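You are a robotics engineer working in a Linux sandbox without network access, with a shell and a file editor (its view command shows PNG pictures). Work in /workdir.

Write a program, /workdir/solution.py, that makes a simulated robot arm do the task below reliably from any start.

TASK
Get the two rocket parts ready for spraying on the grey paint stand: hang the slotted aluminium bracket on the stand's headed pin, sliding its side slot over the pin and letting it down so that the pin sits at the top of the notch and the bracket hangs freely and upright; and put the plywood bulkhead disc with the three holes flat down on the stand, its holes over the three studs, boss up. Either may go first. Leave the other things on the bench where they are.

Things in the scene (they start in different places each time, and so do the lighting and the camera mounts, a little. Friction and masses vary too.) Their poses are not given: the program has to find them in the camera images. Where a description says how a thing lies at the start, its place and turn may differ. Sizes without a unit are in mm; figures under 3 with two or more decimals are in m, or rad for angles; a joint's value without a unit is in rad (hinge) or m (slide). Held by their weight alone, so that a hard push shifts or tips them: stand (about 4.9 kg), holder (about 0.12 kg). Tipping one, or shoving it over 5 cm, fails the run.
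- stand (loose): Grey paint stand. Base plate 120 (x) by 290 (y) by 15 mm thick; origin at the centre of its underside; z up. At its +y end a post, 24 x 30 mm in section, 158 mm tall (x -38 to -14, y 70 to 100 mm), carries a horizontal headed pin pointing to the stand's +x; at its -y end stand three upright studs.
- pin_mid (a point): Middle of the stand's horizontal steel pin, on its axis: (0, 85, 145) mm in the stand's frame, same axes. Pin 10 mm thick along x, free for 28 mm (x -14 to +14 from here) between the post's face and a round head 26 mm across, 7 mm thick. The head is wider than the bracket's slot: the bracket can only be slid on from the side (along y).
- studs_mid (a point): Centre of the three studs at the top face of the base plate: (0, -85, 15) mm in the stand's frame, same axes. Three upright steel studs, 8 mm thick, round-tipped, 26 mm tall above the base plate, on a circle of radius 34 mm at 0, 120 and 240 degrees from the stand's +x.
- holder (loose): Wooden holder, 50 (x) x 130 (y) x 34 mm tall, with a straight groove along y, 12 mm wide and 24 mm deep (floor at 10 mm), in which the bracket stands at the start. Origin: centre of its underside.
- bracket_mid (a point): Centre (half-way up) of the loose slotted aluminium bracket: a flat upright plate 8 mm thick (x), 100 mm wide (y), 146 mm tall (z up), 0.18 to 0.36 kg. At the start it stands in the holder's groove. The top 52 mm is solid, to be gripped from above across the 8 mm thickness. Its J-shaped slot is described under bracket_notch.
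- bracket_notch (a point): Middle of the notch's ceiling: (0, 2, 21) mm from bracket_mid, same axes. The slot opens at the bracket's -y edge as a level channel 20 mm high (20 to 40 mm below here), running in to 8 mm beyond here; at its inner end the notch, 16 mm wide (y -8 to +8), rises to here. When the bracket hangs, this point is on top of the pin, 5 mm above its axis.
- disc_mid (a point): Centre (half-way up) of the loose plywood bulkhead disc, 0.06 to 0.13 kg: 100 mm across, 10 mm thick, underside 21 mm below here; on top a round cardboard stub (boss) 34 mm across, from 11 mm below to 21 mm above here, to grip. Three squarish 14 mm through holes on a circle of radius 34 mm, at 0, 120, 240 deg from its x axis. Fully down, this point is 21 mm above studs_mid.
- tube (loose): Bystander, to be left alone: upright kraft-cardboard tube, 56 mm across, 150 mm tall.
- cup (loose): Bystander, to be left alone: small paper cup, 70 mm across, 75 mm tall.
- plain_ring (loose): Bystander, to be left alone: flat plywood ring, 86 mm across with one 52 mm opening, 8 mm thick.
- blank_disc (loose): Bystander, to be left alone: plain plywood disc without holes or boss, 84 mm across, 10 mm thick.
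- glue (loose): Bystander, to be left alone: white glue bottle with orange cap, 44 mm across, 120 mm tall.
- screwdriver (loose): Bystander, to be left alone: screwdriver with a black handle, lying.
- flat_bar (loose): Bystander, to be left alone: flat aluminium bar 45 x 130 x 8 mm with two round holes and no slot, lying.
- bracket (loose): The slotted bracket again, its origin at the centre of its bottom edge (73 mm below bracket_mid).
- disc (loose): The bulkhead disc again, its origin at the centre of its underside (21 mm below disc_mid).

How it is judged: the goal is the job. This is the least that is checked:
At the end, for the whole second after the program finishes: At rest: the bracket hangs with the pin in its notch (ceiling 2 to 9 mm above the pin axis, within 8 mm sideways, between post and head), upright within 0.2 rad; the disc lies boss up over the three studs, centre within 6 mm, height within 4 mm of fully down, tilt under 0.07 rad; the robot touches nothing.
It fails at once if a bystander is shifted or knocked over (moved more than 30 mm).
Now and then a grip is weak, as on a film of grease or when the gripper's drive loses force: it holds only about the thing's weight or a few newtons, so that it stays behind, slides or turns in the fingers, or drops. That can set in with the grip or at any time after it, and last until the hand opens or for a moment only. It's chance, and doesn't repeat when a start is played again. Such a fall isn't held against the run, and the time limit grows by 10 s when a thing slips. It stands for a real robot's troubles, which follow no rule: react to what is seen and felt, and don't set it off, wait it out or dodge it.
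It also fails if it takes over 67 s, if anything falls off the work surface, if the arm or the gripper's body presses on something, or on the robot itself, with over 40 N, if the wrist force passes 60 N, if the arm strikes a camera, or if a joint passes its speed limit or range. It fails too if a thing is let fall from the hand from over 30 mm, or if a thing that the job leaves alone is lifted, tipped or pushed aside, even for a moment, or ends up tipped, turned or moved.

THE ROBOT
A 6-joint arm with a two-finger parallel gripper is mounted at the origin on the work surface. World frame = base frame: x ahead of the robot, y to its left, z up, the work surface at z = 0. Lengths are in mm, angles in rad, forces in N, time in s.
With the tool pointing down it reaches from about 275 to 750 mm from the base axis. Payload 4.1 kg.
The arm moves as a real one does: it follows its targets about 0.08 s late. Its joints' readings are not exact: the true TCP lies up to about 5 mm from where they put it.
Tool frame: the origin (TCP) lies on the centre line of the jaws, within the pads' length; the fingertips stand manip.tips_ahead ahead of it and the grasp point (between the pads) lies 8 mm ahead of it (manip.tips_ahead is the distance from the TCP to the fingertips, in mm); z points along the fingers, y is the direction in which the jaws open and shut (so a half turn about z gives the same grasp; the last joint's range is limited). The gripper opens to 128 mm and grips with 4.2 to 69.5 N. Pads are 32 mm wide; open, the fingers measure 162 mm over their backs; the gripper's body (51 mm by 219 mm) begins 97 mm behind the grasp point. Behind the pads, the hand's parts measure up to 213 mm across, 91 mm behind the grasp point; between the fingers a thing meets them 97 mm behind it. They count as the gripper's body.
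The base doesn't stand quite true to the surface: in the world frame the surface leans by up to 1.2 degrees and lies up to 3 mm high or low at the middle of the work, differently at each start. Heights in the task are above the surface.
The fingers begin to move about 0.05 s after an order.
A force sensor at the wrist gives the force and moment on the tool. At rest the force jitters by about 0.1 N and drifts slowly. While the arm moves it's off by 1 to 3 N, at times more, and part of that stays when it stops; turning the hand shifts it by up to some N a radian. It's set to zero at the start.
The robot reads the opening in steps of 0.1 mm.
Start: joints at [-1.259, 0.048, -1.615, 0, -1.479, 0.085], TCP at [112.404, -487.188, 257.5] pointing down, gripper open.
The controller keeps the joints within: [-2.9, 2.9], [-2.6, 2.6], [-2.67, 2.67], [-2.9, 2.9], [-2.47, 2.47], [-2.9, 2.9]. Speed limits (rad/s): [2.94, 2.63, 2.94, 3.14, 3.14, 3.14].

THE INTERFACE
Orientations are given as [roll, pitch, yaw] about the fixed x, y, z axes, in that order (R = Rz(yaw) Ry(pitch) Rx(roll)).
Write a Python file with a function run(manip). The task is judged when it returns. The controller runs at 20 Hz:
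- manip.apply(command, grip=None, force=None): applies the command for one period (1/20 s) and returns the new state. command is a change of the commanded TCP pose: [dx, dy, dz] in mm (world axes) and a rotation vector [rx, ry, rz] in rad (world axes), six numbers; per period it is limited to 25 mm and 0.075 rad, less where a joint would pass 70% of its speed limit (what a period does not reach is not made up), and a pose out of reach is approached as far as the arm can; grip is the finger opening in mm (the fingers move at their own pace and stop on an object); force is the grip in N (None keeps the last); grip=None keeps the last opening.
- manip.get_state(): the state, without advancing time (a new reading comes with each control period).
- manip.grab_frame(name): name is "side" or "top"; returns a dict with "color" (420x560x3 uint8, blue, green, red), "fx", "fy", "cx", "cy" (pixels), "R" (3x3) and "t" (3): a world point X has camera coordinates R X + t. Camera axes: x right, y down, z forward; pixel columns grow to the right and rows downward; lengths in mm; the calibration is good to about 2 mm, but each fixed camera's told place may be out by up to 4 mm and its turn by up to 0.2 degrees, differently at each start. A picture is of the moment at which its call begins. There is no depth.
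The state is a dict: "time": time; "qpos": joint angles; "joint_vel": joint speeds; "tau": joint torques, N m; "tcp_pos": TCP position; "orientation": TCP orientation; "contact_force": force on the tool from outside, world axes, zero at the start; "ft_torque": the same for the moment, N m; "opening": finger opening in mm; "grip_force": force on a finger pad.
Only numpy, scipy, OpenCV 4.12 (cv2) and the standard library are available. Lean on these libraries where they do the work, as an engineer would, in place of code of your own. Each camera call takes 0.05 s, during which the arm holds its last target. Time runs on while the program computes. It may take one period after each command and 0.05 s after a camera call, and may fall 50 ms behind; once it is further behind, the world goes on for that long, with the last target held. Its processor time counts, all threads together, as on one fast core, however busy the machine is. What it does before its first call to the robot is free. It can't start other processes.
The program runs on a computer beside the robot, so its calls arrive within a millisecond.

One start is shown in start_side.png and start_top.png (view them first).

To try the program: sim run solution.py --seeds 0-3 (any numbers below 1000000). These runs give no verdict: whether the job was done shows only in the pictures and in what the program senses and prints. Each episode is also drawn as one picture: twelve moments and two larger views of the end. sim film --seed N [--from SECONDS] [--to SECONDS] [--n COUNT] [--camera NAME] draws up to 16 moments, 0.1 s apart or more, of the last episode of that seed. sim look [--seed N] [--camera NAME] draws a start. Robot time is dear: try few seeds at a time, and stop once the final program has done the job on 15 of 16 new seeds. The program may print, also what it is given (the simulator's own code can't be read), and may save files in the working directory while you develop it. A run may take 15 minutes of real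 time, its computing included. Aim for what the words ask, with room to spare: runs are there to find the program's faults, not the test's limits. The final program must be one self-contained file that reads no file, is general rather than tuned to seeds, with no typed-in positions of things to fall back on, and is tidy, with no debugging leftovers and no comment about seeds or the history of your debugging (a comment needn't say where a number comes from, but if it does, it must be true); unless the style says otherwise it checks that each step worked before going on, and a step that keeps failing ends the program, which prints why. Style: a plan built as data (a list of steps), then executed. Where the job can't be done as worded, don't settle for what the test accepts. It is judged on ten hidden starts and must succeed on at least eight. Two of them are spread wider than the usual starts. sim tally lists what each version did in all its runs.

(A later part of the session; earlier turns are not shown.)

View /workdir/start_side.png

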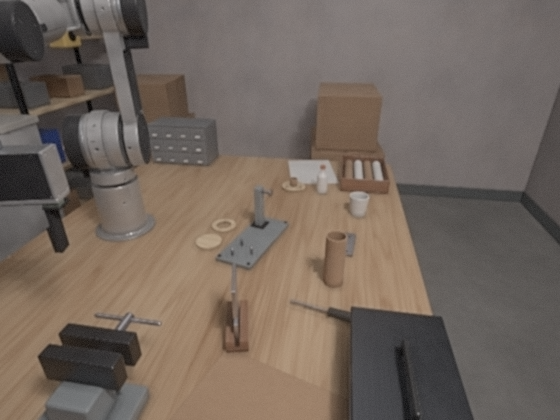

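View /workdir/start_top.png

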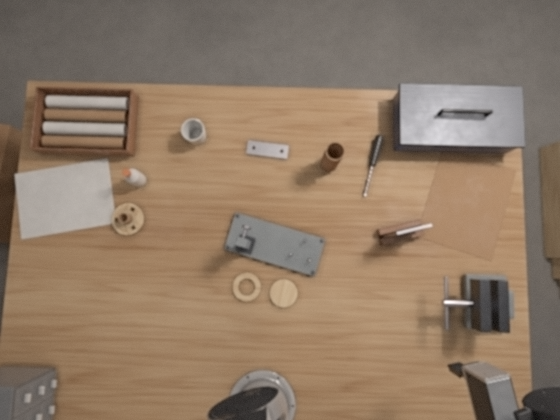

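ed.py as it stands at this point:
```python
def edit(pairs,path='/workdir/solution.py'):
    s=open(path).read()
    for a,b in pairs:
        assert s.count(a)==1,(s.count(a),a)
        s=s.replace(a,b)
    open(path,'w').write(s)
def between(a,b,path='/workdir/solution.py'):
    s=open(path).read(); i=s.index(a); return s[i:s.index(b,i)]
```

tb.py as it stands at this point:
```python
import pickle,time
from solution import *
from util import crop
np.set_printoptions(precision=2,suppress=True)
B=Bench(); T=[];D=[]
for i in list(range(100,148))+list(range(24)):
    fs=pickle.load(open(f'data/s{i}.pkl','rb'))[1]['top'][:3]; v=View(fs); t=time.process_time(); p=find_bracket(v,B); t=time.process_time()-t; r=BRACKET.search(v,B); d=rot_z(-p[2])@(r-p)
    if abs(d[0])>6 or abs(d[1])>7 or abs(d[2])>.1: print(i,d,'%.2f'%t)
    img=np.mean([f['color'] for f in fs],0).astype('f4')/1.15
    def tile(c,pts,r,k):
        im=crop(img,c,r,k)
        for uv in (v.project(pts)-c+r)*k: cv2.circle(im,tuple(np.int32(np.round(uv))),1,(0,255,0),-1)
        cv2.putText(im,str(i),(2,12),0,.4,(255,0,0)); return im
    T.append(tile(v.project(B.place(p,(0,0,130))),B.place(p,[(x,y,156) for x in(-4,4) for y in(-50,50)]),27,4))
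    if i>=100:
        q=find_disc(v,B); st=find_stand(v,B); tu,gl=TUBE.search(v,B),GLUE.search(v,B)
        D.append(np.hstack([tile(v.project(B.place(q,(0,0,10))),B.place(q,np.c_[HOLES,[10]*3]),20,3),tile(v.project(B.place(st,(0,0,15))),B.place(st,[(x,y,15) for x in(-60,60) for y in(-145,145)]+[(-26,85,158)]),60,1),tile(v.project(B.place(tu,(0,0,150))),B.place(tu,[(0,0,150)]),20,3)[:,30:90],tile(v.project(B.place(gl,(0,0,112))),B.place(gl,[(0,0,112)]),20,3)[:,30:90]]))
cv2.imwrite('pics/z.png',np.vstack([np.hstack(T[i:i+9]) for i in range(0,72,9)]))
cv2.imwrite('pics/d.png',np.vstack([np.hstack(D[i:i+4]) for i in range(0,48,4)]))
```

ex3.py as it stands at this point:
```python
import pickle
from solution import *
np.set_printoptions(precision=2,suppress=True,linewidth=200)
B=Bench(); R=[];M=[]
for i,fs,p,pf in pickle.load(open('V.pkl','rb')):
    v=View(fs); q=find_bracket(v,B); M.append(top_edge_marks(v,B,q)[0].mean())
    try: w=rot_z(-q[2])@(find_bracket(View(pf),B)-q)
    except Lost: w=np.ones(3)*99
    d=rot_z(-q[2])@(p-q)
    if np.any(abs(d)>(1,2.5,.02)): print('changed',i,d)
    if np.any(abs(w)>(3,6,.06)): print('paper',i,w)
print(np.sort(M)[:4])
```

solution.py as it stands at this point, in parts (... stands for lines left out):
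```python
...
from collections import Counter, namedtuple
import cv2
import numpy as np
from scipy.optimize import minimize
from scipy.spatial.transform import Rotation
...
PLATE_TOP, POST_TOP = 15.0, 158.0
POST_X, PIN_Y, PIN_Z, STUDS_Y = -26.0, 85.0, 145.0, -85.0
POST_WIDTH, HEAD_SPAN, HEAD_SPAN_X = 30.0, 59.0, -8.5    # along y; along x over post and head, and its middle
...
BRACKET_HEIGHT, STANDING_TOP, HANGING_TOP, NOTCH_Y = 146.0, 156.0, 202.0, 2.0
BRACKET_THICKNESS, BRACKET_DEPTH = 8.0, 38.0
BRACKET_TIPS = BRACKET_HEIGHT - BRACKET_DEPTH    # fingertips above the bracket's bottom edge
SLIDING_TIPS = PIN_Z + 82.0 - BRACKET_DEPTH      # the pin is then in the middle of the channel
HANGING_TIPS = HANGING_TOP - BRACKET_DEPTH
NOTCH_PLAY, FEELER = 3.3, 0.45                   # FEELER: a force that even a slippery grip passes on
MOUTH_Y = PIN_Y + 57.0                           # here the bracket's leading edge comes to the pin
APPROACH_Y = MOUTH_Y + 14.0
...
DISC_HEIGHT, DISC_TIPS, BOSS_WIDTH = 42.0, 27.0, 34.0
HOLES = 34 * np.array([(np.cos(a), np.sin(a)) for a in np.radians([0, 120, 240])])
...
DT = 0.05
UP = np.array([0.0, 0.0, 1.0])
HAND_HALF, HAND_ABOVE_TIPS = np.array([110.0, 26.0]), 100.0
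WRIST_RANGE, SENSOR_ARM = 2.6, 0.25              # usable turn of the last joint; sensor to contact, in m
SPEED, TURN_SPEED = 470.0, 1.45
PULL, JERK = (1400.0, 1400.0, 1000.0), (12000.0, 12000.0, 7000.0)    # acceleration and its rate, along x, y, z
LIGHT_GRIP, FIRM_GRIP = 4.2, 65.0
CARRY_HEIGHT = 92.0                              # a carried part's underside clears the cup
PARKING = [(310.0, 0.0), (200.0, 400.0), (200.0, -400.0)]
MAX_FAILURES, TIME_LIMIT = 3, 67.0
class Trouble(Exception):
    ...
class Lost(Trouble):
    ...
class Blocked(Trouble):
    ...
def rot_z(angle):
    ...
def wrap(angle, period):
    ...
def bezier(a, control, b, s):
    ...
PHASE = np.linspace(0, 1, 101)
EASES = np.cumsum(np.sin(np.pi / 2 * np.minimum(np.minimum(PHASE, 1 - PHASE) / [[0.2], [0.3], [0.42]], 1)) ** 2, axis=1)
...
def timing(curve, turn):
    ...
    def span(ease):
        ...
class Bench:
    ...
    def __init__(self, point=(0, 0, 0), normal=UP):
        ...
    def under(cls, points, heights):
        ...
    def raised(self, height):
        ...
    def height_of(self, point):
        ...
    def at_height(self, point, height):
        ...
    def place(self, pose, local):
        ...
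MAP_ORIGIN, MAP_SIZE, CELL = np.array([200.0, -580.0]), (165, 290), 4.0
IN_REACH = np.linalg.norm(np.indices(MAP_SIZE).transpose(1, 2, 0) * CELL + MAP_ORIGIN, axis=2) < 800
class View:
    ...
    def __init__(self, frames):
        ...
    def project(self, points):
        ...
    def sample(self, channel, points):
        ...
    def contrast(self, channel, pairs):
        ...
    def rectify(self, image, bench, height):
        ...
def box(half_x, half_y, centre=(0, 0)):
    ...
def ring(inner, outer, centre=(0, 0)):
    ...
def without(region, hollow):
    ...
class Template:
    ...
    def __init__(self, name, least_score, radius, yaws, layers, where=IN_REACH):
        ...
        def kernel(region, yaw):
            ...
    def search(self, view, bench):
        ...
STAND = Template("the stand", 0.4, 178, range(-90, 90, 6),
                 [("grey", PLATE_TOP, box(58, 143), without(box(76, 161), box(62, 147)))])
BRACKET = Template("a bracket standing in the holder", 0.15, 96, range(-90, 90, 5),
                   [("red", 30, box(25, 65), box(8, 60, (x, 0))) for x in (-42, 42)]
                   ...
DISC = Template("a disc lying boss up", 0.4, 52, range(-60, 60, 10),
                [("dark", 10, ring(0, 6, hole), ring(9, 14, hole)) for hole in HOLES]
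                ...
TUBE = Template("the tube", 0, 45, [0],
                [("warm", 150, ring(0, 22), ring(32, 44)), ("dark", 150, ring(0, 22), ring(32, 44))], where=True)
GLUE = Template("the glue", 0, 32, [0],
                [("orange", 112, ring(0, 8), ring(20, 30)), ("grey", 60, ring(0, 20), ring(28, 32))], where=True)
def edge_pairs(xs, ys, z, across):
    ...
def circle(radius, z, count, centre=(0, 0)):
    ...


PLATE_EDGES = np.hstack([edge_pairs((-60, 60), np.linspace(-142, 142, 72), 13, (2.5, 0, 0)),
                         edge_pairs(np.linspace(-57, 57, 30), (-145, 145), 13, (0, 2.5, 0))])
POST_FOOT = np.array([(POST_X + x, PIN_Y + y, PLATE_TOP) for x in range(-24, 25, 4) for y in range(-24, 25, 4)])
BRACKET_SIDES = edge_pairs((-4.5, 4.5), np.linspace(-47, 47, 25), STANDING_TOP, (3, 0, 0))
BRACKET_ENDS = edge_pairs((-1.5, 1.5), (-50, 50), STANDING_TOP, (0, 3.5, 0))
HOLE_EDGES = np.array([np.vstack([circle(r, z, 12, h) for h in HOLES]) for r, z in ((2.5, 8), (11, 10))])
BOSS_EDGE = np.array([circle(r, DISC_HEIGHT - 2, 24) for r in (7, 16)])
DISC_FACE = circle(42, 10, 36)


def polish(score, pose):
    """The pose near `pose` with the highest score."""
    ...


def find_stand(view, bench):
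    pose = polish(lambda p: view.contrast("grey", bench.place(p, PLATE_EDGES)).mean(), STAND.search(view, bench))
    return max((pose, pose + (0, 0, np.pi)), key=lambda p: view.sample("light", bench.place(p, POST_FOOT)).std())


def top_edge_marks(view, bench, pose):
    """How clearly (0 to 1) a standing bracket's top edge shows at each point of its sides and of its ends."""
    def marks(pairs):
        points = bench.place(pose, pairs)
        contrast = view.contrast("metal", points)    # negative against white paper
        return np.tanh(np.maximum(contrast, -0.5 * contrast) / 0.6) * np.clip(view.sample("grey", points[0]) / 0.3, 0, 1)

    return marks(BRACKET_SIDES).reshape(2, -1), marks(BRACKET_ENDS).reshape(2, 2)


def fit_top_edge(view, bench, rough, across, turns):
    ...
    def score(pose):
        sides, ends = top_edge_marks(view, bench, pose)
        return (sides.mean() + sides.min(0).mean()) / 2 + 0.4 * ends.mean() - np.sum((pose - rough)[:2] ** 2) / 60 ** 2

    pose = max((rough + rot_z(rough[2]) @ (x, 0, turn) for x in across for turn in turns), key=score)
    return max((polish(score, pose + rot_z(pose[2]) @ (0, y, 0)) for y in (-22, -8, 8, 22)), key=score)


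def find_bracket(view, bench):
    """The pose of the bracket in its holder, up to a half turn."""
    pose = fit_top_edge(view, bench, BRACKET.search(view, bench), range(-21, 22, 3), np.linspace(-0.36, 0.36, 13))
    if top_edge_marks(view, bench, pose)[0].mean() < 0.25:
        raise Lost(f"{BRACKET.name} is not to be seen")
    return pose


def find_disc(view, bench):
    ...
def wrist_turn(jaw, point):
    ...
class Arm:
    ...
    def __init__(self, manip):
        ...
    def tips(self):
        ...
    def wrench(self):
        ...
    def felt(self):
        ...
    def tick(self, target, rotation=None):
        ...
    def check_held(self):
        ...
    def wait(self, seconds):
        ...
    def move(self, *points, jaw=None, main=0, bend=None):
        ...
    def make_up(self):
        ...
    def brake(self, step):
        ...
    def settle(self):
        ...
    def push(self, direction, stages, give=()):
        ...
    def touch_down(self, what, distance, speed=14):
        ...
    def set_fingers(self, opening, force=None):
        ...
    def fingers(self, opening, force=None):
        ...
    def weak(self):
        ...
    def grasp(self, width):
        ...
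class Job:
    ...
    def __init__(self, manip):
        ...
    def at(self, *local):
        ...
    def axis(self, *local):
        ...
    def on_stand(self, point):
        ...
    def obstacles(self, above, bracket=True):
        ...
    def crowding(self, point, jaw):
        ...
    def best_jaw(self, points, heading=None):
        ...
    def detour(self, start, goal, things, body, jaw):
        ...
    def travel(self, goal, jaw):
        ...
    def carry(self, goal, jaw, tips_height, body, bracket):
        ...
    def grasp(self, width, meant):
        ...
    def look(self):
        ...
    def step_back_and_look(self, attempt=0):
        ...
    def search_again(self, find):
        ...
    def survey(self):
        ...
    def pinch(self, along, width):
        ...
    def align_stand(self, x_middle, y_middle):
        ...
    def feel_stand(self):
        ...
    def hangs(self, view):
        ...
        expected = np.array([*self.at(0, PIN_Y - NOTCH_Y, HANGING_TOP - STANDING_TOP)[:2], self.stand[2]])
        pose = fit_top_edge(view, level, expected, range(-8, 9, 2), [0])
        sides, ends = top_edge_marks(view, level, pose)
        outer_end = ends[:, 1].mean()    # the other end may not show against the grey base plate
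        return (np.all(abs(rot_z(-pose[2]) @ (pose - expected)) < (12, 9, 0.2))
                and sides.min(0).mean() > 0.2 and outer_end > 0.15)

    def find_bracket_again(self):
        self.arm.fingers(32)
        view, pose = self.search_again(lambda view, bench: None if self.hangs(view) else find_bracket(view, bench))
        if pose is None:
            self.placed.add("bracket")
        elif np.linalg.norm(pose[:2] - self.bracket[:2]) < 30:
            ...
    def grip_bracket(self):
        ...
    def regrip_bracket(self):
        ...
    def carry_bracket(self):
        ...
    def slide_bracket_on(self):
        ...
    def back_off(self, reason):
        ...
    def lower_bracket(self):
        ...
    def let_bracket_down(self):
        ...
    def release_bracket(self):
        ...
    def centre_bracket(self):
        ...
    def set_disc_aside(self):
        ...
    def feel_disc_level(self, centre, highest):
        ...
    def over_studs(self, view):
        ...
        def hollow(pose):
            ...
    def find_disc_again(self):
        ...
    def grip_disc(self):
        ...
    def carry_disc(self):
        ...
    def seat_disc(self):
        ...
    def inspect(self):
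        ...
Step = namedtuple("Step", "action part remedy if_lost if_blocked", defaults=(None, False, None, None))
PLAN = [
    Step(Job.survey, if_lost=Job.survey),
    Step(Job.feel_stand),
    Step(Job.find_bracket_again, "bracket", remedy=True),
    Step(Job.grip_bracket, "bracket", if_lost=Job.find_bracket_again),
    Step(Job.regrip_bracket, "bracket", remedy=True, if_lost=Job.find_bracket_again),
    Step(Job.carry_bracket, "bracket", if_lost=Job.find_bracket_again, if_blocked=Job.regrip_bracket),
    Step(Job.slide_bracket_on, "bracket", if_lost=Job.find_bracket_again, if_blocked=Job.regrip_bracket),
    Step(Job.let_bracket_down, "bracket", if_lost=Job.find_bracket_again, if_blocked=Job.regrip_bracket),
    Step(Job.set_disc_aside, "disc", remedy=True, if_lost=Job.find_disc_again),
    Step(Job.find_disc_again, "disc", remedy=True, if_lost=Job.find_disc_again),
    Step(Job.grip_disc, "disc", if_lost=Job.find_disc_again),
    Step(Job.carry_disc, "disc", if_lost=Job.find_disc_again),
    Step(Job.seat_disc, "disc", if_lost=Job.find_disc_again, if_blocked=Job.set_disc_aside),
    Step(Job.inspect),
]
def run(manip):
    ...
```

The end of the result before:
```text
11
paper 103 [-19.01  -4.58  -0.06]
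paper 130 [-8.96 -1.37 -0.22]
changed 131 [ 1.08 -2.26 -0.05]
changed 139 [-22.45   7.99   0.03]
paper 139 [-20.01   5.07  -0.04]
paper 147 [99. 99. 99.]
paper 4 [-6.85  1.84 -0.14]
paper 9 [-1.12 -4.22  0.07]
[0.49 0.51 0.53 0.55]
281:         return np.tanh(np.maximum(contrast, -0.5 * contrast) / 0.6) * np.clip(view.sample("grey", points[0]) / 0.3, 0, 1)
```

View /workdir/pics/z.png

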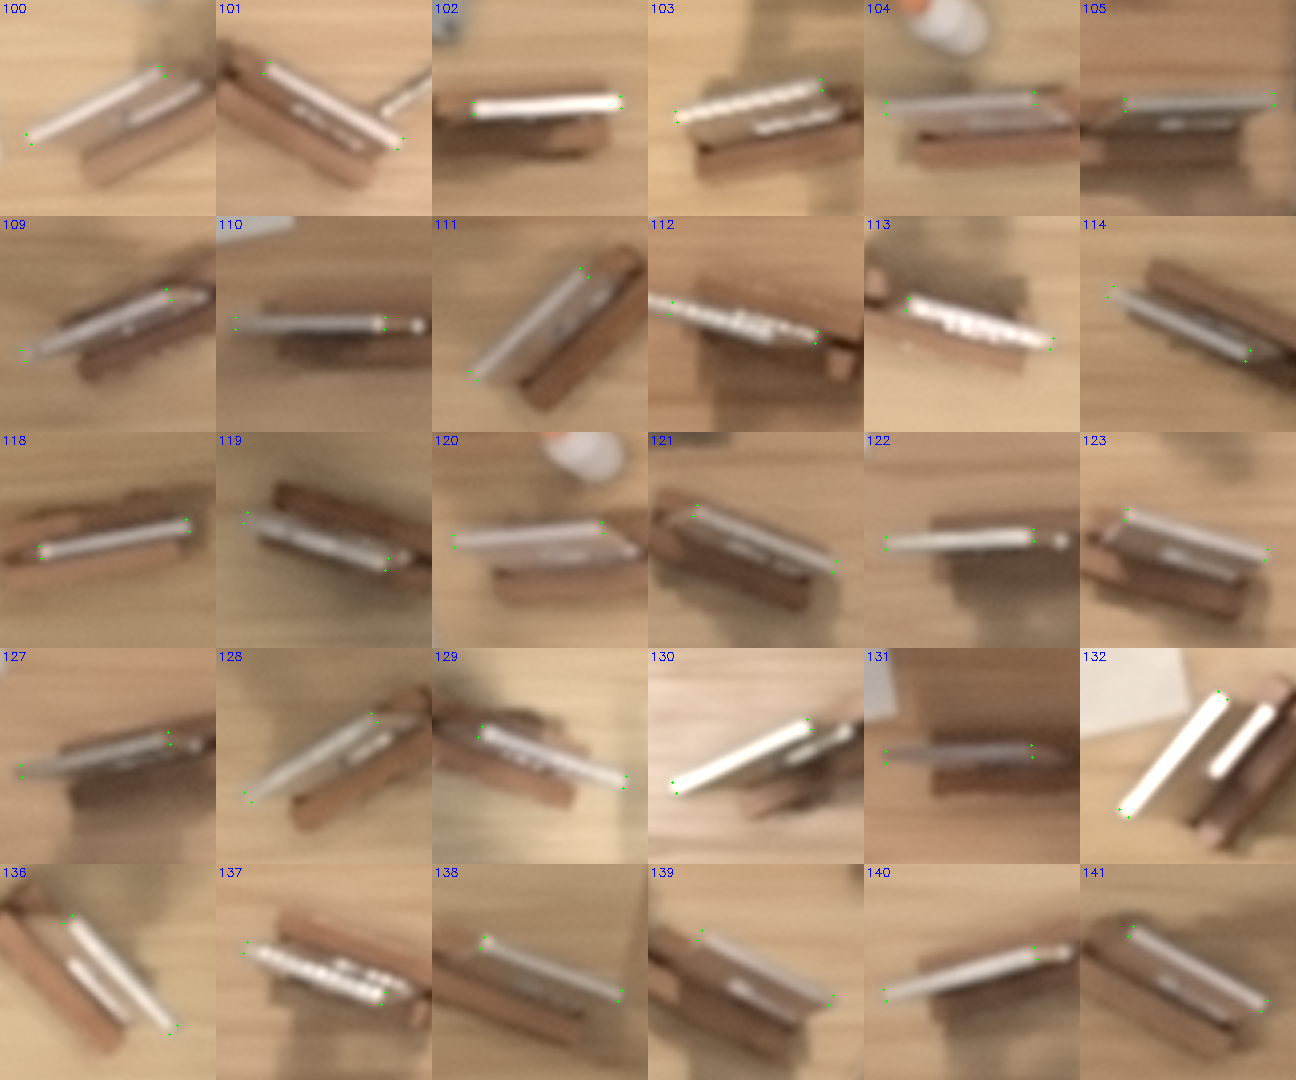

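```bash
cd /workdir; python3 - <<'E'
from ed import *
edit([
(between("def top_edge_marks","def find_bracket"),'''def edge_marks(view, bench, pose, pairs):
    """How clearly (0 to 1) an edge of grey metal shows at each pair of points."""
    points = bench.place(pose, pairs)
    contrast = view.contrast("metal", points)    # negative against white paper
    return np.tanh(np.maximum(contrast, -0.5 * contrast) / 0.6) * np.clip(view.sample("grey", points[0]) / 0.3, 0, 1)


def top_edge_marks(view, bench, pose):
    """The marks along the two sides of a standing bracket's top edge, and at its two ends."""
    return (edge_marks(view, bench, pose, BRACKET_SIDES).reshape(2, -1),
            edge_marks(view, bench, pose, BRACKET_ENDS).reshape(2, 2))


def fit_top_edge(view, bench, rough, across, turns):
    """The best pose of the top edge near `rough`, trying it moved by each of `across` and turned by each of `turns`.

    Lower edges of the bracket can prolong the line towards the camera, but it must stop at its far end.
    """
    away = np.sign((bench.place(rough, (0, 0, 0)) + view.R.T @ view.t) @ rot_z(rough[2])[:, 1])
    beyond = BEYOND_END * (1, away, 1)

    def score(pose):
        sides, ends = top_edge_marks(view, bench, pose)
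        overrun = edge_marks(view, bench, pose, beyond).reshape(2, -1).min(0).mean()
        return ((sides.mean() + sides.min(0).mean()) / 2 + 0.4 * ends.mean() - 0.4 * overrun
                - np.sum((pose - rough)[:2] ** 2) / 60 ** 2)

    pose = max((rough + rot_z(rough[2]) @ (x, 0, turn) for x in across for turn in turns), key=score)
    return max((polish(score, pose + rot_z(pose[2]) @ (0, y, 0)) for y in (-16, 0, 16)), key=score)


'''),
("HOLE_EDGES =","BEYOND_END = edge_pairs((-4.5, 4.5), (57, 61, 65), STANDING_TOP, (3, 0, 0))\nHOLE_EDGES ="),
])
E
python3 tb.py|tail -3; python3 ex3.py; awk 'length>120{print FNR": "$0}' solution.py
```

View /workdir/pics/z.png

```text
5 [-0.94 -9.34  0.01] 0.87
9 [-0.51 -8.38 -0.01] 0.79
21 [-1.65 -7.78  0.03] 0.94
paper 100 [-3.27 -4.62  0.11]
paper 103 [-19.51  -4.71  -0.05]
changed 112 [ 0.5   2.   -0.04]
paper 130 [-8.93 -1.38 -0.22]
changed 131 [ 1.14 -2.74 -0.05]
changed 139 [-22.61   8.04   0.03]
paper 139 [-20.27   5.14  -0.04]
paper 9 [-1.17 -4.31  0.08]
[0.49 0.51 0.53 0.55]
```

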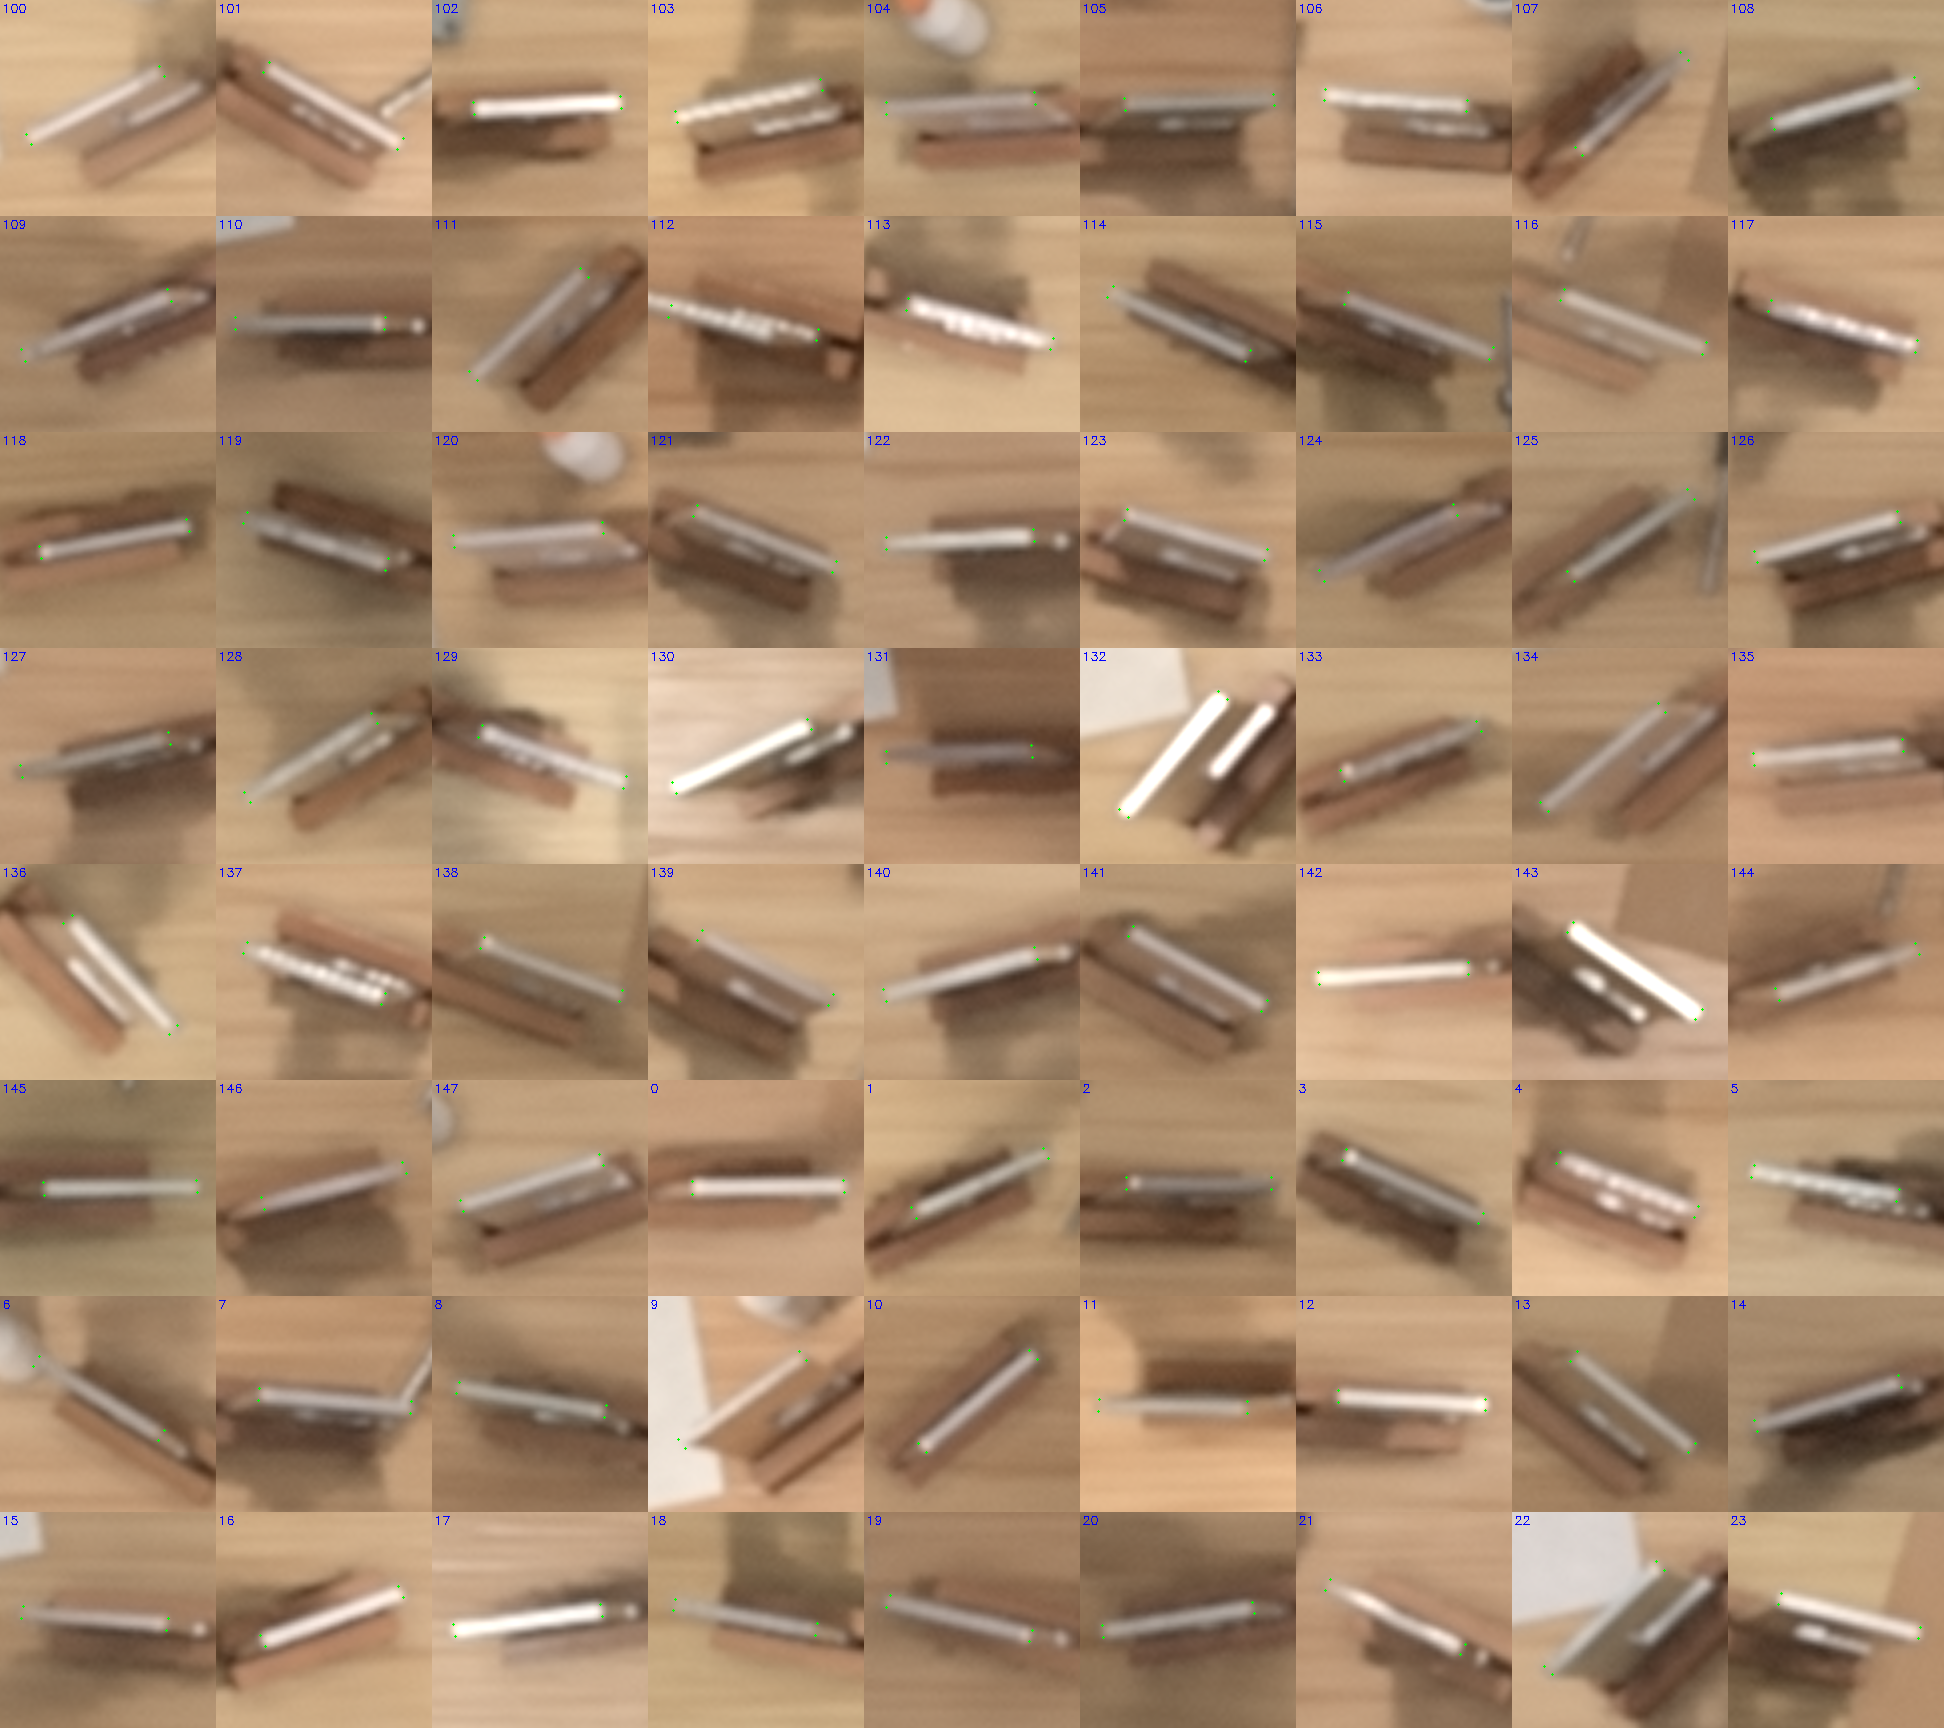

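```bash
cd /workdir && cat solution.py | sed -n 1,420p
```

```bash
cd /workdir && cat tb.py; cat ed.py; sim tally solution.py | tail -20
```

```text
"""Hang the slotted bracket on the paint stand's pin and put the bulkhead disc over its studs.

The top camera finds the things. The fingers then feel the stand, which gives its exact place, the
lean of the bench and the camera's offset. All fitting is done with force-guarded moves.
Units: mm, rad, N, s. A pose is (x, y, yaw) on the bench; the hand's place is that of its fingertips.
"""
from collections import Counter, namedtuple

import cv2
import numpy as np
from scipy.optimize import minimize
from scipy.spatial.transform import Rotation

cv2.setNumThreads(1)

# The stand, in its own frame.
PLATE_TOP, POST_TOP = 15.0, 158.0
POST_X, PIN_Y, PIN_Z, STUDS_Y = -26.0, 85.0, 145.0, -85.0
POST_WIDTH, HEAD_SPAN, HEAD_SPAN_X = 30.0, 59.0, -8.5    # along y; along x over post and head, and its middle

# The bracket is gripped over its notch; the fingertips must end above the post.
BRACKET_HEIGHT, STANDING_TOP, HANGING_TOP, NOTCH_Y = 146.0, 156.0, 202.0, 2.0
BRACKET_THICKNESS, BRACKET_DEPTH = 8.0, 38.0
BRACKET_TIPS = BRACKET_HEIGHT - BRACKET_DEPTH    # fingertips above the bracket's bottom edge
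SLIDING_TIPS = PIN_Z + 82.0 - BRACKET_DEPTH      # the pin is then in the middle of the channel
HANGING_TIPS = HANGING_TOP - BRACKET_DEPTH
NOTCH_PLAY, FEELER = 3.3, 0.45                   # FEELER: a force that even a slippery grip passes on
MOUTH_Y = PIN_Y + 57.0                           # here the bracket's leading edge comes to the pin
APPROACH_Y = MOUTH_Y + 14.0

# The disc is gripped high on its boss; the fingertips must end above the studs.
DISC_HEIGHT, DISC_TIPS, BOSS_WIDTH = 42.0, 27.0, 34.0
HOLES = 34 * np.array([(np.cos(a), np.sin(a)) for a in np.radians([0, 120, 240])])

# The robot.
DT = 0.05
UP = np.array([0.0, 0.0, 1.0])
HAND_HALF, HAND_ABOVE_TIPS = np.array([110.0, 26.0]), 100.0
WRIST_RANGE, SENSOR_ARM = 2.6, 0.25              # usable turn of the last joint; sensor to contact, in m
SPEED, TURN_SPEED = 470.0, 1.45
PULL, JERK = (1400.0, 1400.0, 1000.0), (12000.0, 12000.0, 7000.0)    # acceleration and its rate, along x, y, z
LIGHT_GRIP, FIRM_GRIP = 4.2, 65.0
CARRY_HEIGHT = 92.0                              # a carried part's underside clears the cup
PARKING = [(310.0, 0.0), (200.0, 400.0), (200.0, -400.0)]
MAX_FAILURES, TIME_LIMIT = 3, 67.0


class Trouble(Exception):
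    """A step did not work."""


class Lost(Trouble):
    """The part is not in the hand, nor where it belongs."""


class Blocked(Trouble):
    """The part is in the hand but does not go into place."""


# ---------------------------------------------------------------- geometry

def rot_z(angle):
    c, s = np.cos(angle), np.sin(angle)
    return np.array([[c, -s, 0], [s, c, 0], [0, 0, 1.0]])


def wrap(angle, period):
    return (angle + period / 2) % period - period / 2


def bezier(a, control, b, s):
    return (1 - s) ** 2 * a + 2 * s * (1 - s) * control + s ** 2 * b


# Ways to go from 0 to 1 smoothly, with shorter or longer ramps.
PHASE = np.linspace(0, 1, 101)
EASES = np.cumsum(np.sin(np.pi / 2 * np.minimum(np.minimum(PHASE, 1 - PHASE) / [[0.2], [0.3], [0.42]], 1)) ** 2, axis=1)
EASES /= EASES[:, -1:]


def timing(curve, turn):
    """The shortest time, and its ease, for a curve (a, control, b) on which the hand turns by `turn`."""
    def span(ease):
        path = bezier(*curve, ease[:, None])
        rate = np.gradient(path, PHASE, axis=0)
        pull = np.gradient(rate, PHASE, axis=0)
        jerk = np.gradient(pull, PHASE, axis=0)
        speeds, pulls, jerks = (np.linalg.norm(d, axis=1).max() for d in (rate / SPEED, pull / PULL, jerk / JERK))
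        reach = np.linalg.norm(path[:, :2], axis=1)
        stretch = abs(np.gradient(reach, PHASE) + 0.3 * rate[:, 2])    # the elbow is slow to follow near full reach
        return max(speeds, pulls ** (1 / 2), jerks ** (1 / 3), np.gradient(ease, PHASE).max() * turn / TURN_SPEED,
                   (stretch / np.maximum(3 * (805 - reach), 100)).max(), DT)

    ease = min(EASES, key=span)
    return span(ease), ease


class Bench:
    """The work surface: a plane through `point` with the given normal."""

    def __init__(self, point=(0, 0, 0), normal=UP):
        self.point, self.normal = np.array(point, float), np.array(normal, float)
        self.tilt = Rotation.align_vectors([self.normal], [UP])[0].as_matrix()

    @classmethod
    def under(cls, points, heights):
        """The bench that lies the given heights below three points."""
        normal = UP
        for _ in range(3):
            a, b, c = np.array(points) - np.outer(heights, normal)
            normal = np.cross(b - a, c - a)
            normal /= np.linalg.norm(normal) * np.sign(normal[2])
        return cls(a, normal)

    def raised(self, height):
        return Bench(self.point + height * self.normal, self.normal)

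    def height_of(self, point):
        return (point - self.point) @ self.normal

    def at_height(self, point, height):
        return point + (height - self.height_of(point)) * self.normal

    def place(self, pose, local):
        """World points of the `local` points of a thing that stands at `pose`."""
        origin = np.array([pose[0], pose[1], 0.0])
        origin[2] = -self.height_of(origin) / self.normal[2]
        return np.asarray(local, float) @ (self.tilt @ rot_z(pose[2])).T + origin


# ---------------------------------------------------------------- vision

MAP_ORIGIN, MAP_SIZE, CELL = np.array([200.0, -580.0]), (165, 290), 4.0
IN_REACH = np.linalg.norm(np.indices(MAP_SIZE).transpose(1, 2, 0) * CELL + MAP_ORIGIN, axis=2) < 800


class View:
    """A picture, averaged over frames, in channels that depend little on the lighting."""

    def __init__(self, frames):
        f = frames[0]
        self.R, self.t = np.array(f["R"]), np.array(f["t"])
        self.focal, self.centre = np.array([f["fx"], f["fy"]]), np.array([f["cx"], f["cy"]])
        self.shift = np.zeros(3)
        b, g, r = cv2.split(np.log(np.mean([f["color"] for f in frames], axis=0, dtype=np.float32) + 6))
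        light, warm, red = (b + g + r) / 3, r - b, r - g - 0.42 * (r - b)
        wood_light, wood_warm, wood_red = (float(np.median(self.rectify(c, Bench(), 0))) for c in (light, warm, red))
        around = cv2.medianBlur(cv2.convertScaleAbs(light, alpha=45), 15) / np.float32(45)
        grey = np.clip(1 - warm / wood_warm, 0, 1)
        wood, metal = np.clip(2 - 2.5 * grey, 0, 1), light + 0.6 * grey
        self.channels = {
            "light": light,
            "warm": warm,
            "grey": grey,
            "wood": wood,
            "metal": metal,
            "edge": np.tanh(np.hypot(*np.gradient(metal)) / 0.15),
            "hole": warm - light,
            "red": np.clip((red - wood_red) / 0.05, 0, 1) * wood,
            "orange": np.clip((red - wood_red) / 0.15, 0, 1) * np.clip(2 + (light - wood_light) / 0.3, 0, 1),
            "dark": np.clip((around - light) / 0.4, 0, 1),
        }

    def project(self, points):
        c = (np.asarray(points) - self.shift) @ self.R.T + self.t
        return (c[..., :2] / c[..., 2:] * self.focal + self.centre).astype(np.float32)

    def sample(self, channel, points):
        values = cv2.remap(self.channels[channel], self.project(points).reshape(1, -1, 2), None,
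                           cv2.INTER_CUBIC, borderMode=cv2.BORDER_REPLICATE)
        return values.reshape(points.shape[:-1])

    def contrast(self, channel, pairs):
        inside, outside = self.sample(channel, pairs)
        return inside - outside

    def rectify(self, image, bench, height):
        """The level `height` above the bench as a map: rows along x, columns along y."""
        cells = np.array([[0, 0], [200, 0], [200, 100], [0, 100]], np.float32)
        corners = [bench.place((*(MAP_ORIGIN + CELL * c[::-1]), 0), height * UP) for c in cells]
        return cv2.warpPerspective(image, cv2.getPerspectiveTransform(cells, self.project(corners)), MAP_SIZE[::-1],
                                   flags=cv2.INTER_LINEAR | cv2.WARP_INVERSE_MAP, borderMode=cv2.BORDER_REPLICATE)


def box(half_x, half_y, centre=(0, 0)):
    return lambda x, y: (abs(x - centre[0]) <= half_x) & (abs(y - centre[1]) <= half_y)


def ring(inner, outer, centre=(0, 0)):
    return lambda x, y: abs(np.hypot(x - centre[0], y - centre[1]) - (inner + outer) / 2) <= (outer - inner) / 2


def without(region, hollow):
    return lambda x, y: region(x, y) & ~hollow(x, y)


class Template:
    """A thing's look, as layers (channel, height, region high in that channel, region low in it or None)."""

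    def __init__(self, name, least_score, radius, yaws, layers, where=IN_REACH):
        self.name, self.least_score, self.yaws, self.layers = name, least_score, np.radians(yaws), layers
        self.where = where
        size = 2 * int(np.ceil(radius / CELL)) + 1
        fine = (np.arange(3 * size) - (3 * size - 1) / 2) * CELL / 3
        x, y = np.meshgrid(fine, fine, indexing="ij")

        def kernel(region, yaw):
            c, s = np.cos(yaw), np.sin(yaw)
            k = cv2.resize(region(c * x + s * y, c * y - s * x).astype(np.float32), (size, size),
                           interpolation=cv2.INTER_AREA)
            return k / k.sum()

        self.kernels = [[kernel(high, a) - (kernel(low, a) if low else 0) for _, _, high, low in layers]
                        for a in self.yaws]

    def search(self, view, bench):
        """The pose on the whole bench at which the geometric mean of the layers' contrasts is highest."""
        maps = [view.rectify(view.channels[channel], bench, height) for channel, height, _, _ in self.layers]
        scores = np.array([np.prod([np.maximum(cv2.filter2D(m, -1, k), 0) for m, k in zip(maps, kernels)], axis=0)
                           for kernels in self.kernels]) * self.where
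        turn, row, column = np.unravel_index(scores.argmax(), scores.shape)
        if scores.max() ** (1 / len(maps)) < self.least_score:
            raise Lost(f"{self.name} is not to be seen")
        return np.array([*(MAP_ORIGIN + CELL * np.array([row, column])), self.yaws[turn]])


STAND = Template("the stand", 0.4, 178, range(-90, 90, 6),
                 [("grey", PLATE_TOP, box(58, 143), without(box(76, 161), box(62, 147)))])
BRACKET = Template("a bracket standing in the holder", 0.15, 96, range(-90, 90, 5),
                   [("red", 30, box(25, 65), box(8, 60, (x, 0))) for x in (-42, 42)]
                   + [("red", 30, box(25, 65), box(25, 8, (0, y))) for y in (-82, 82)]
                   + 2 * [("grey", STANDING_TOP, box(4, 48), None), ("edge", STANDING_TOP, box(7, 50), None)])
DISC = Template("a disc lying boss up", 0.4, 52, range(-60, 60, 10),
                [("dark", 10, ring(0, 6, hole), ring(9, 14, hole)) for hole in HOLES]
                + [("dark", 40, ring(0, 11), ring(42, 50)), ("wood", 10, ring(22, 44), None)])
TUBE = Template("the tube", 0, 45, [0],
                [("warm", 150, ring(0, 22), ring(32, 44)), ("dark", 150, ring(0, 22), ring(32, 44))], where=True)
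GLUE = Template("the glue", 0, 32, [0],
                [("orange", 112, ring(0, 8), ring(20, 30)), ("grey", 60, ring(0, 20), ring(28, 32))], where=True)


def edge_pairs(xs, ys, z, across):
    """Points just inside and just outside a grid of edge points; `across` leads outward on the + side."""
    edge = np.array([(x, y, z) for x in xs for y in ys], float)
    return np.array([edge - np.sign(edge) * across, edge + np.sign(edge) * across])


def circle(radius, z, count, centre=(0, 0)):
    a = np.arange(count) * 2 * np.pi / count
    return np.c_[centre[0] + radius * np.cos(a), centre[1] + radius * np.sin(a), np.full(count, z)]


PLATE_EDGES = np.hstack([edge_pairs((-60, 60), np.linspace(-142, 142, 72), 13, (2.5, 0, 0)),
                         edge_pairs(np.linspace(-57, 57, 30), (-145, 145), 13, (0, 2.5, 0))])
POST_FOOT = np.array([(POST_X + x, PIN_Y + y, PLATE_TOP) for x in range(-24, 25, 4) for y in range(-24, 25, 4)])
BRACKET_SIDES = edge_pairs((-4.5, 4.5), np.linspace(-47, 47, 25), STANDING_TOP, (3, 0, 0))
BRACKET_ENDS = edge_pairs((-1.5, 1.5), (-50, 50), STANDING_TOP, (0, 3.5, 0))
BEYOND_END = edge_pairs((-4.5, 4.5), (57, 61, 65), STANDING_TOP, (3, 0, 0))
HOLE_EDGES = np.array([np.vstack([circle(r, z, 12, h) for h in HOLES]) for r, z in ((2.5, 8), (11, 10))])
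BOSS_EDGE = np.array([circle(r, DISC_HEIGHT - 2, 24) for r in (7, 16)])
DISC_FACE = circle(42, 10, 36)


def polish(score, pose):
    """The pose near `pose` with the highest score."""
    step = np.array([2, 2, 0.04])
    best = minimize(lambda u: -score(pose + u * step), np.zeros(3), method="Nelder-Mead",
                    options={"initial_simplex": np.vstack([np.zeros(3), np.eye(3)]), "xatol": 0.02})
    return pose + best.x * step


def find_stand(view, bench):
    pose = polish(lambda p: view.contrast("grey", bench.place(p, PLATE_EDGES)).mean(), STAND.search(view, bench))
    return max((pose, pose + (0, 0, np.pi)), key=lambda p: view.sample("light", bench.place(p, POST_FOOT)).std())


def edge_marks(view, bench, pose, pairs):
    """How clearly (0 to 1) an edge of grey metal shows at each pair of points."""
    points = bench.place(pose, pairs)
    contrast = view.contrast("metal", points)    # negative against white paper
    return np.tanh(np.maximum(contrast, -0.5 * contrast) / 0.6) * np.clip(view.sample("grey", points[0]) / 0.3, 0, 1)


def top_edge_marks(view, bench, pose):
    """The marks along the two sides of a standing bracket's top edge, and at its two ends."""
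    return (edge_marks(view, bench, pose, BRACKET_SIDES).reshape(2, -1),
            edge_marks(view, bench, pose, BRACKET_ENDS).reshape(2, 2))


def fit_top_edge(view, bench, rough, across, turns):
    """The best pose of the top edge near `rough`, trying it moved by each of `across` and turned by each of `turns`.

    Lower edges of the bracket can prolong the line towards the camera, but it must stop at its far end.
    """
    away = np.sign((bench.place(rough, (0, 0, 0)) + view.R.T @ view.t) @ rot_z(rough[2])[:, 1])
    beyond = BEYOND_END * (1, away, 1)

    def score(pose):
        sides, ends = top_edge_marks(view, bench, pose)
        overrun = edge_marks(view, bench, pose, beyond).reshape(2, -1).min(0).mean()
        return ((sides.mean() + sides.min(0).mean()) / 2 + 0.4 * ends.mean() - 0.4 * overrun
                - np.sum((pose - rough)[:2] ** 2) / 60 ** 2)

    pose = max((rough + rot_z(rough[2]) @ (x, 0, turn) for x in across for turn in turns), key=score)
    return max((polish(score, pose + rot_z(pose[2]) @ (0, y, 0)) for y in (-16, 0, 16)), key=score)


def find_bracket(view, bench):
    """The pose of the bracket in its holder, up to a half turn."""
    pose = fit_top_edge(view, bench, BRACKET.search(view, bench), range(-21, 22, 3), np.linspace(-0.36, 0.36, 13))
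    if top_edge_marks(view, bench, pose)[0].mean() < 0.25:
        raise Lost(f"{BRACKET.name} is not to be seen")
    return pose


def find_disc(view, bench):
    return polish(lambda p: np.tanh(view.contrast("hole", bench.place(p, HOLE_EDGES)) / 0.8).mean(),
                  DISC.search(view, bench))


# ---------------------------------------------------------------- the arm

def wrist_turn(jaw, point):
    """The last joint's angle, roughly, with the hand over `point` and the jaws opening along heading `jaw`."""
    return np.arctan2(point[1], point[0]) - jaw + np.pi / 2


class Arm:
    """Moves the fingertips with the hand square to the bench, and watches what it holds."""

    def __init__(self, manip):
        self.manip, self.state = manip, manip.get_state()
        self.target = self.tips
        self.rotation = Rotation.from_euler("xyz", self.state["orientation"])
        self.jaw = self.state["orientation"][2] + np.pi / 2
        self.tilt = np.eye(3)
        self.grip = self.force = self.held_width = None
        self.readings = [self.wrench]

    @property
    def tips(self):
        hand = Rotation.from_euler("xyz", self.state["orientation"])
        return self.state["tcp_pos"] + hand.apply(UP * self.manip.tips_ahead)

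    @property
    def wrench(self):
        """Force on the tool; then its level part again, from the moment, which is less noisy."""
        mx, my, _ = self.state["ft_torque"]
        force = self.state["contact_force"]
        return np.array([force, (-my / SENSOR_ARM, mx / SENSOR_ARM, force[2])])

    def felt(self):
        """The wrench, averaged over the last readings."""
        return np.mean(self.readings[-3:], axis=0)

    def tick(self, target, rotation=None):
        rotation = self.rotation if rotation is None else rotation
        ahead = UP * self.manip.tips_ahead
        shift = target - rotation.apply(ahead) - self.target + self.rotation.apply(ahead)
        self.state = self.manip.apply(np.r_[shift, (rotation * self.rotation.inv()).as_rotvec()], self.grip, self.force)
        self.target, self.rotation = target, rotation
        self.readings.append(self.wrench)

    def check_held(self):
        if self.held_width and self.state["opening"] < self.held_width - 3:
            self.held_width = None
            raise Lost("the part has left the fingers")

    def wait(self, seconds):
        for _ in range(round(seconds / DT)):
            self.tick(self.target)
            self.check_held()

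    def move(self, *points, jaw=None, main=0, bend=None):
        """Go through `points` on smooth, slightly overlapping legs.

        On the leg numbered `main` the hand turns to `jaw` and the path is drawn towards the point `bend`.
        """
        ends = np.array([self.target, *points])
        a, b = ends[:-1], ends[1:]
        controls = (a + b) / 2
        if bend is not None:
            controls[main] = bend
        jaw0, rotation0 = self.jaw, self.rotation
        turn = 0.0 if jaw is None else jaw - jaw0
        square = Rotation.from_matrix(self.tilt @ rot_z(jaw0 - np.pi / 2) @ np.diag([1.0, -1.0, -1.0]))
        lean = (square * rotation0.inv()).as_rotvec()

        turns = np.zeros(len(a))
        turns[main] = max(abs(turn), 0.85 * abs(wrist_turn(jaw0 + turn, b[main]) - wrist_turn(jaw0, a[main])))
        spans, eases = map(np.array, zip(*map(timing, zip(a, controls, b), turns)))
        starts = np.r_[0, np.cumsum(spans[:-1] - 0.3 * np.minimum(spans[:-1], spans[1:]))]

        for t in np.arange(DT, starts[-1] + spans[-1] + DT, DT):
            s = np.array([np.interp(phase, PHASE, ease) for phase, ease in zip((t - starts) / spans, eases)])
            before, self.jaw = self.target, jaw0 + turn * s[main]
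            self.tick(ends[0] + (bezier(a, controls, b, s[:, None]) - a).sum(0),
                      Rotation.from_rotvec(self.tilt[:, 2] * turn * s[main])
                      * Rotation.from_rotvec(lean * s[main]) * rotation0)
            try:
                self.check_held()
            except Lost:
                self.brake(self.target - before)
                raise
        if not self.settle():
            self.make_up()

    def make_up(self):
        """Add the part of a move that the controller has dropped, unless something is in the way."""
        goal, self.target = self.target, self.tips
        if np.linalg.norm(self.wrench[0]) < 8 and np.linalg.norm(goal - self.target) < 30:
            for point in np.linspace(self.target, goal, 15)[1:]:
                self.tick(point)
            if self.settle():
                return
        raise Trouble("the arm did not get to its goal")

    def brake(self, step):
        ticks = int(np.linalg.norm(step) / 3) + 1
        for share in np.linspace(1, 0, ticks + 1)[1:]:
```

```text
import pickle,time
from solution import *
from util import crop
np.set_printoptions(precision=2,suppress=True)
B=Bench(); T=[];D=[]
for i in list(range(100,148))+list(range(24)):
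    fs=pickle.load(open(f'data/s{i}.pkl','rb'))[1]['top'][:3]; v=View(fs); t=time.process_time(); p=find_bracket(v,B); t=time.process_time()-t; r=BRACKET.search(v,B); d=rot_z(-p[2])@(r-p)
    if abs(d[0])>6 or abs(d[1])>7 or abs(d[2])>.1: print(i,d,'%.2f'%t)
    img=np.mean([f['color'] for f in fs],0).astype('f4')/1.15
    def tile(c,pts,r,k):
        im=crop(img,c,r,k)
        for uv in (v.project(pts)-c+r)*k: cv2.circle(im,tuple(np.int32(np.round(uv))),1,(0,255,0),-1)
        cv2.putText(im,str(i),(2,12),0,.4,(255,0,0)); return im
    T.append(tile(v.project(B.place(p,(0,0,130))),B.place(p,[(x,y,156) for x in(-4,4) for y in(-50,50)]),27,4))
    if i>=100:
        q=find_disc(v,B); st=find_stand(v,B); tu,gl=TUBE.search(v,B),GLUE.search(v,B)
        D.append(np.hstack([tile(v.project(B.place(q,(0,0,10))),B.place(q,np.c_[HOLES,[10]*3]),20,3),tile(v.project(B.place(st,(0,0,15))),B.place(st,[(x,y,15) for x in(-60,60) for y in(-145,145)]+[(-26,85,158)]),60,1),tile(v.project(B.place(tu,(0,0,150))),B.place(tu,[(0,0,150)]),20,3)[:,30:90],tile(v.project(B.place(gl,(0,0,112))),B.place(gl,[(0,0,112)]),20,3)[:,30:90]]))
cv2.imwrite('pics/z.png',np.vstack([np.hstack(T[i:i+9]) for i in range(0,72,9)]))
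cv2.imwrite('pics/d.png',np.vstack([np.hstack(D[i:i+4]) for i in range(0,48,4)]))
def edit(pairs,path='/workdir/solution.py'):
    s=open(path).read()
    for a,b in pairs:
        assert s.count(a)==1,(s.count(a),a)
        s=s.replace(a,b)
    open(path,'w').write(s)
def between(a,b,path='/workdir/solution.py'):
    s=open(path).read(); i=s.index(a); return s[i:s.index(b,i)]
versions 1-6: 90 runs
version 7, dev.py: 4 runs, on seeds 4,6,10-11; peak wrist force 33 N, highest fall 0 mm, largest shift of a thing to be left alone 8 mm
version 8, dev.py: 3 runs, on seeds 12-14; peak wrist force 0 N, highest fall 0 mm, largest shift of a thing to be left alone 0 mm
version 9, dev.py: 3 runs, on seeds 12-14; peak wrist force 24 N, highest fall 71 mm, largest shift of a thing to be left alone 5 mm
version 10, dev.py: 3 runs, on seeds 15-17; peak wrist force 35 N, highest fall 0 mm, largest shift of a thing to be left alone 2 mm
version 11, dev.py: 3 runs, on seeds 15-17; peak wrist force 35 N, highest fall 32 mm, largest shift of a thing to be left alone 2 mm
version 12, dev.py: 3 runs, on seeds 16,18-19; peak wrist force 35 N, highest fall 33 mm, largest shift of a thing to be left alone 3 mm
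version 13, dev.py: 4 runs, on seeds 20-23; peak wrist force 32 N, highest fall 0 mm, largest shift of a thing to be left alone 5 mm
version 14, dev.py: 1 runs, on seeds 0; peak wrist force 29 N, highest fall 0 mm, largest shift of a thing to be left alone 3 mm
version 15, solution.py: 8 runs, on seeds 100-107; peak wrist force 36 N, highest fall 0 mm, largest shift of a thing to be left alone 30 mm
version 16, dev.py: 1 runs, on seeds 107; peak wrist force 18 N, highest fall 0 mm, largest shift of a thing to be left alone 0 mm
version 17, solution.py: 16 runs, on seeds 200-215; peak wrist force 33 N, highest fall 0 mm, largest shift of a thing to be left alone 3 mm
version 18, dev.py: 1 runs, on seeds 105; peak wrist force 24 N, highest fall 0 mm, largest shift of a thing to be left alone 30 mm
The program as it stands hasn't run.
```

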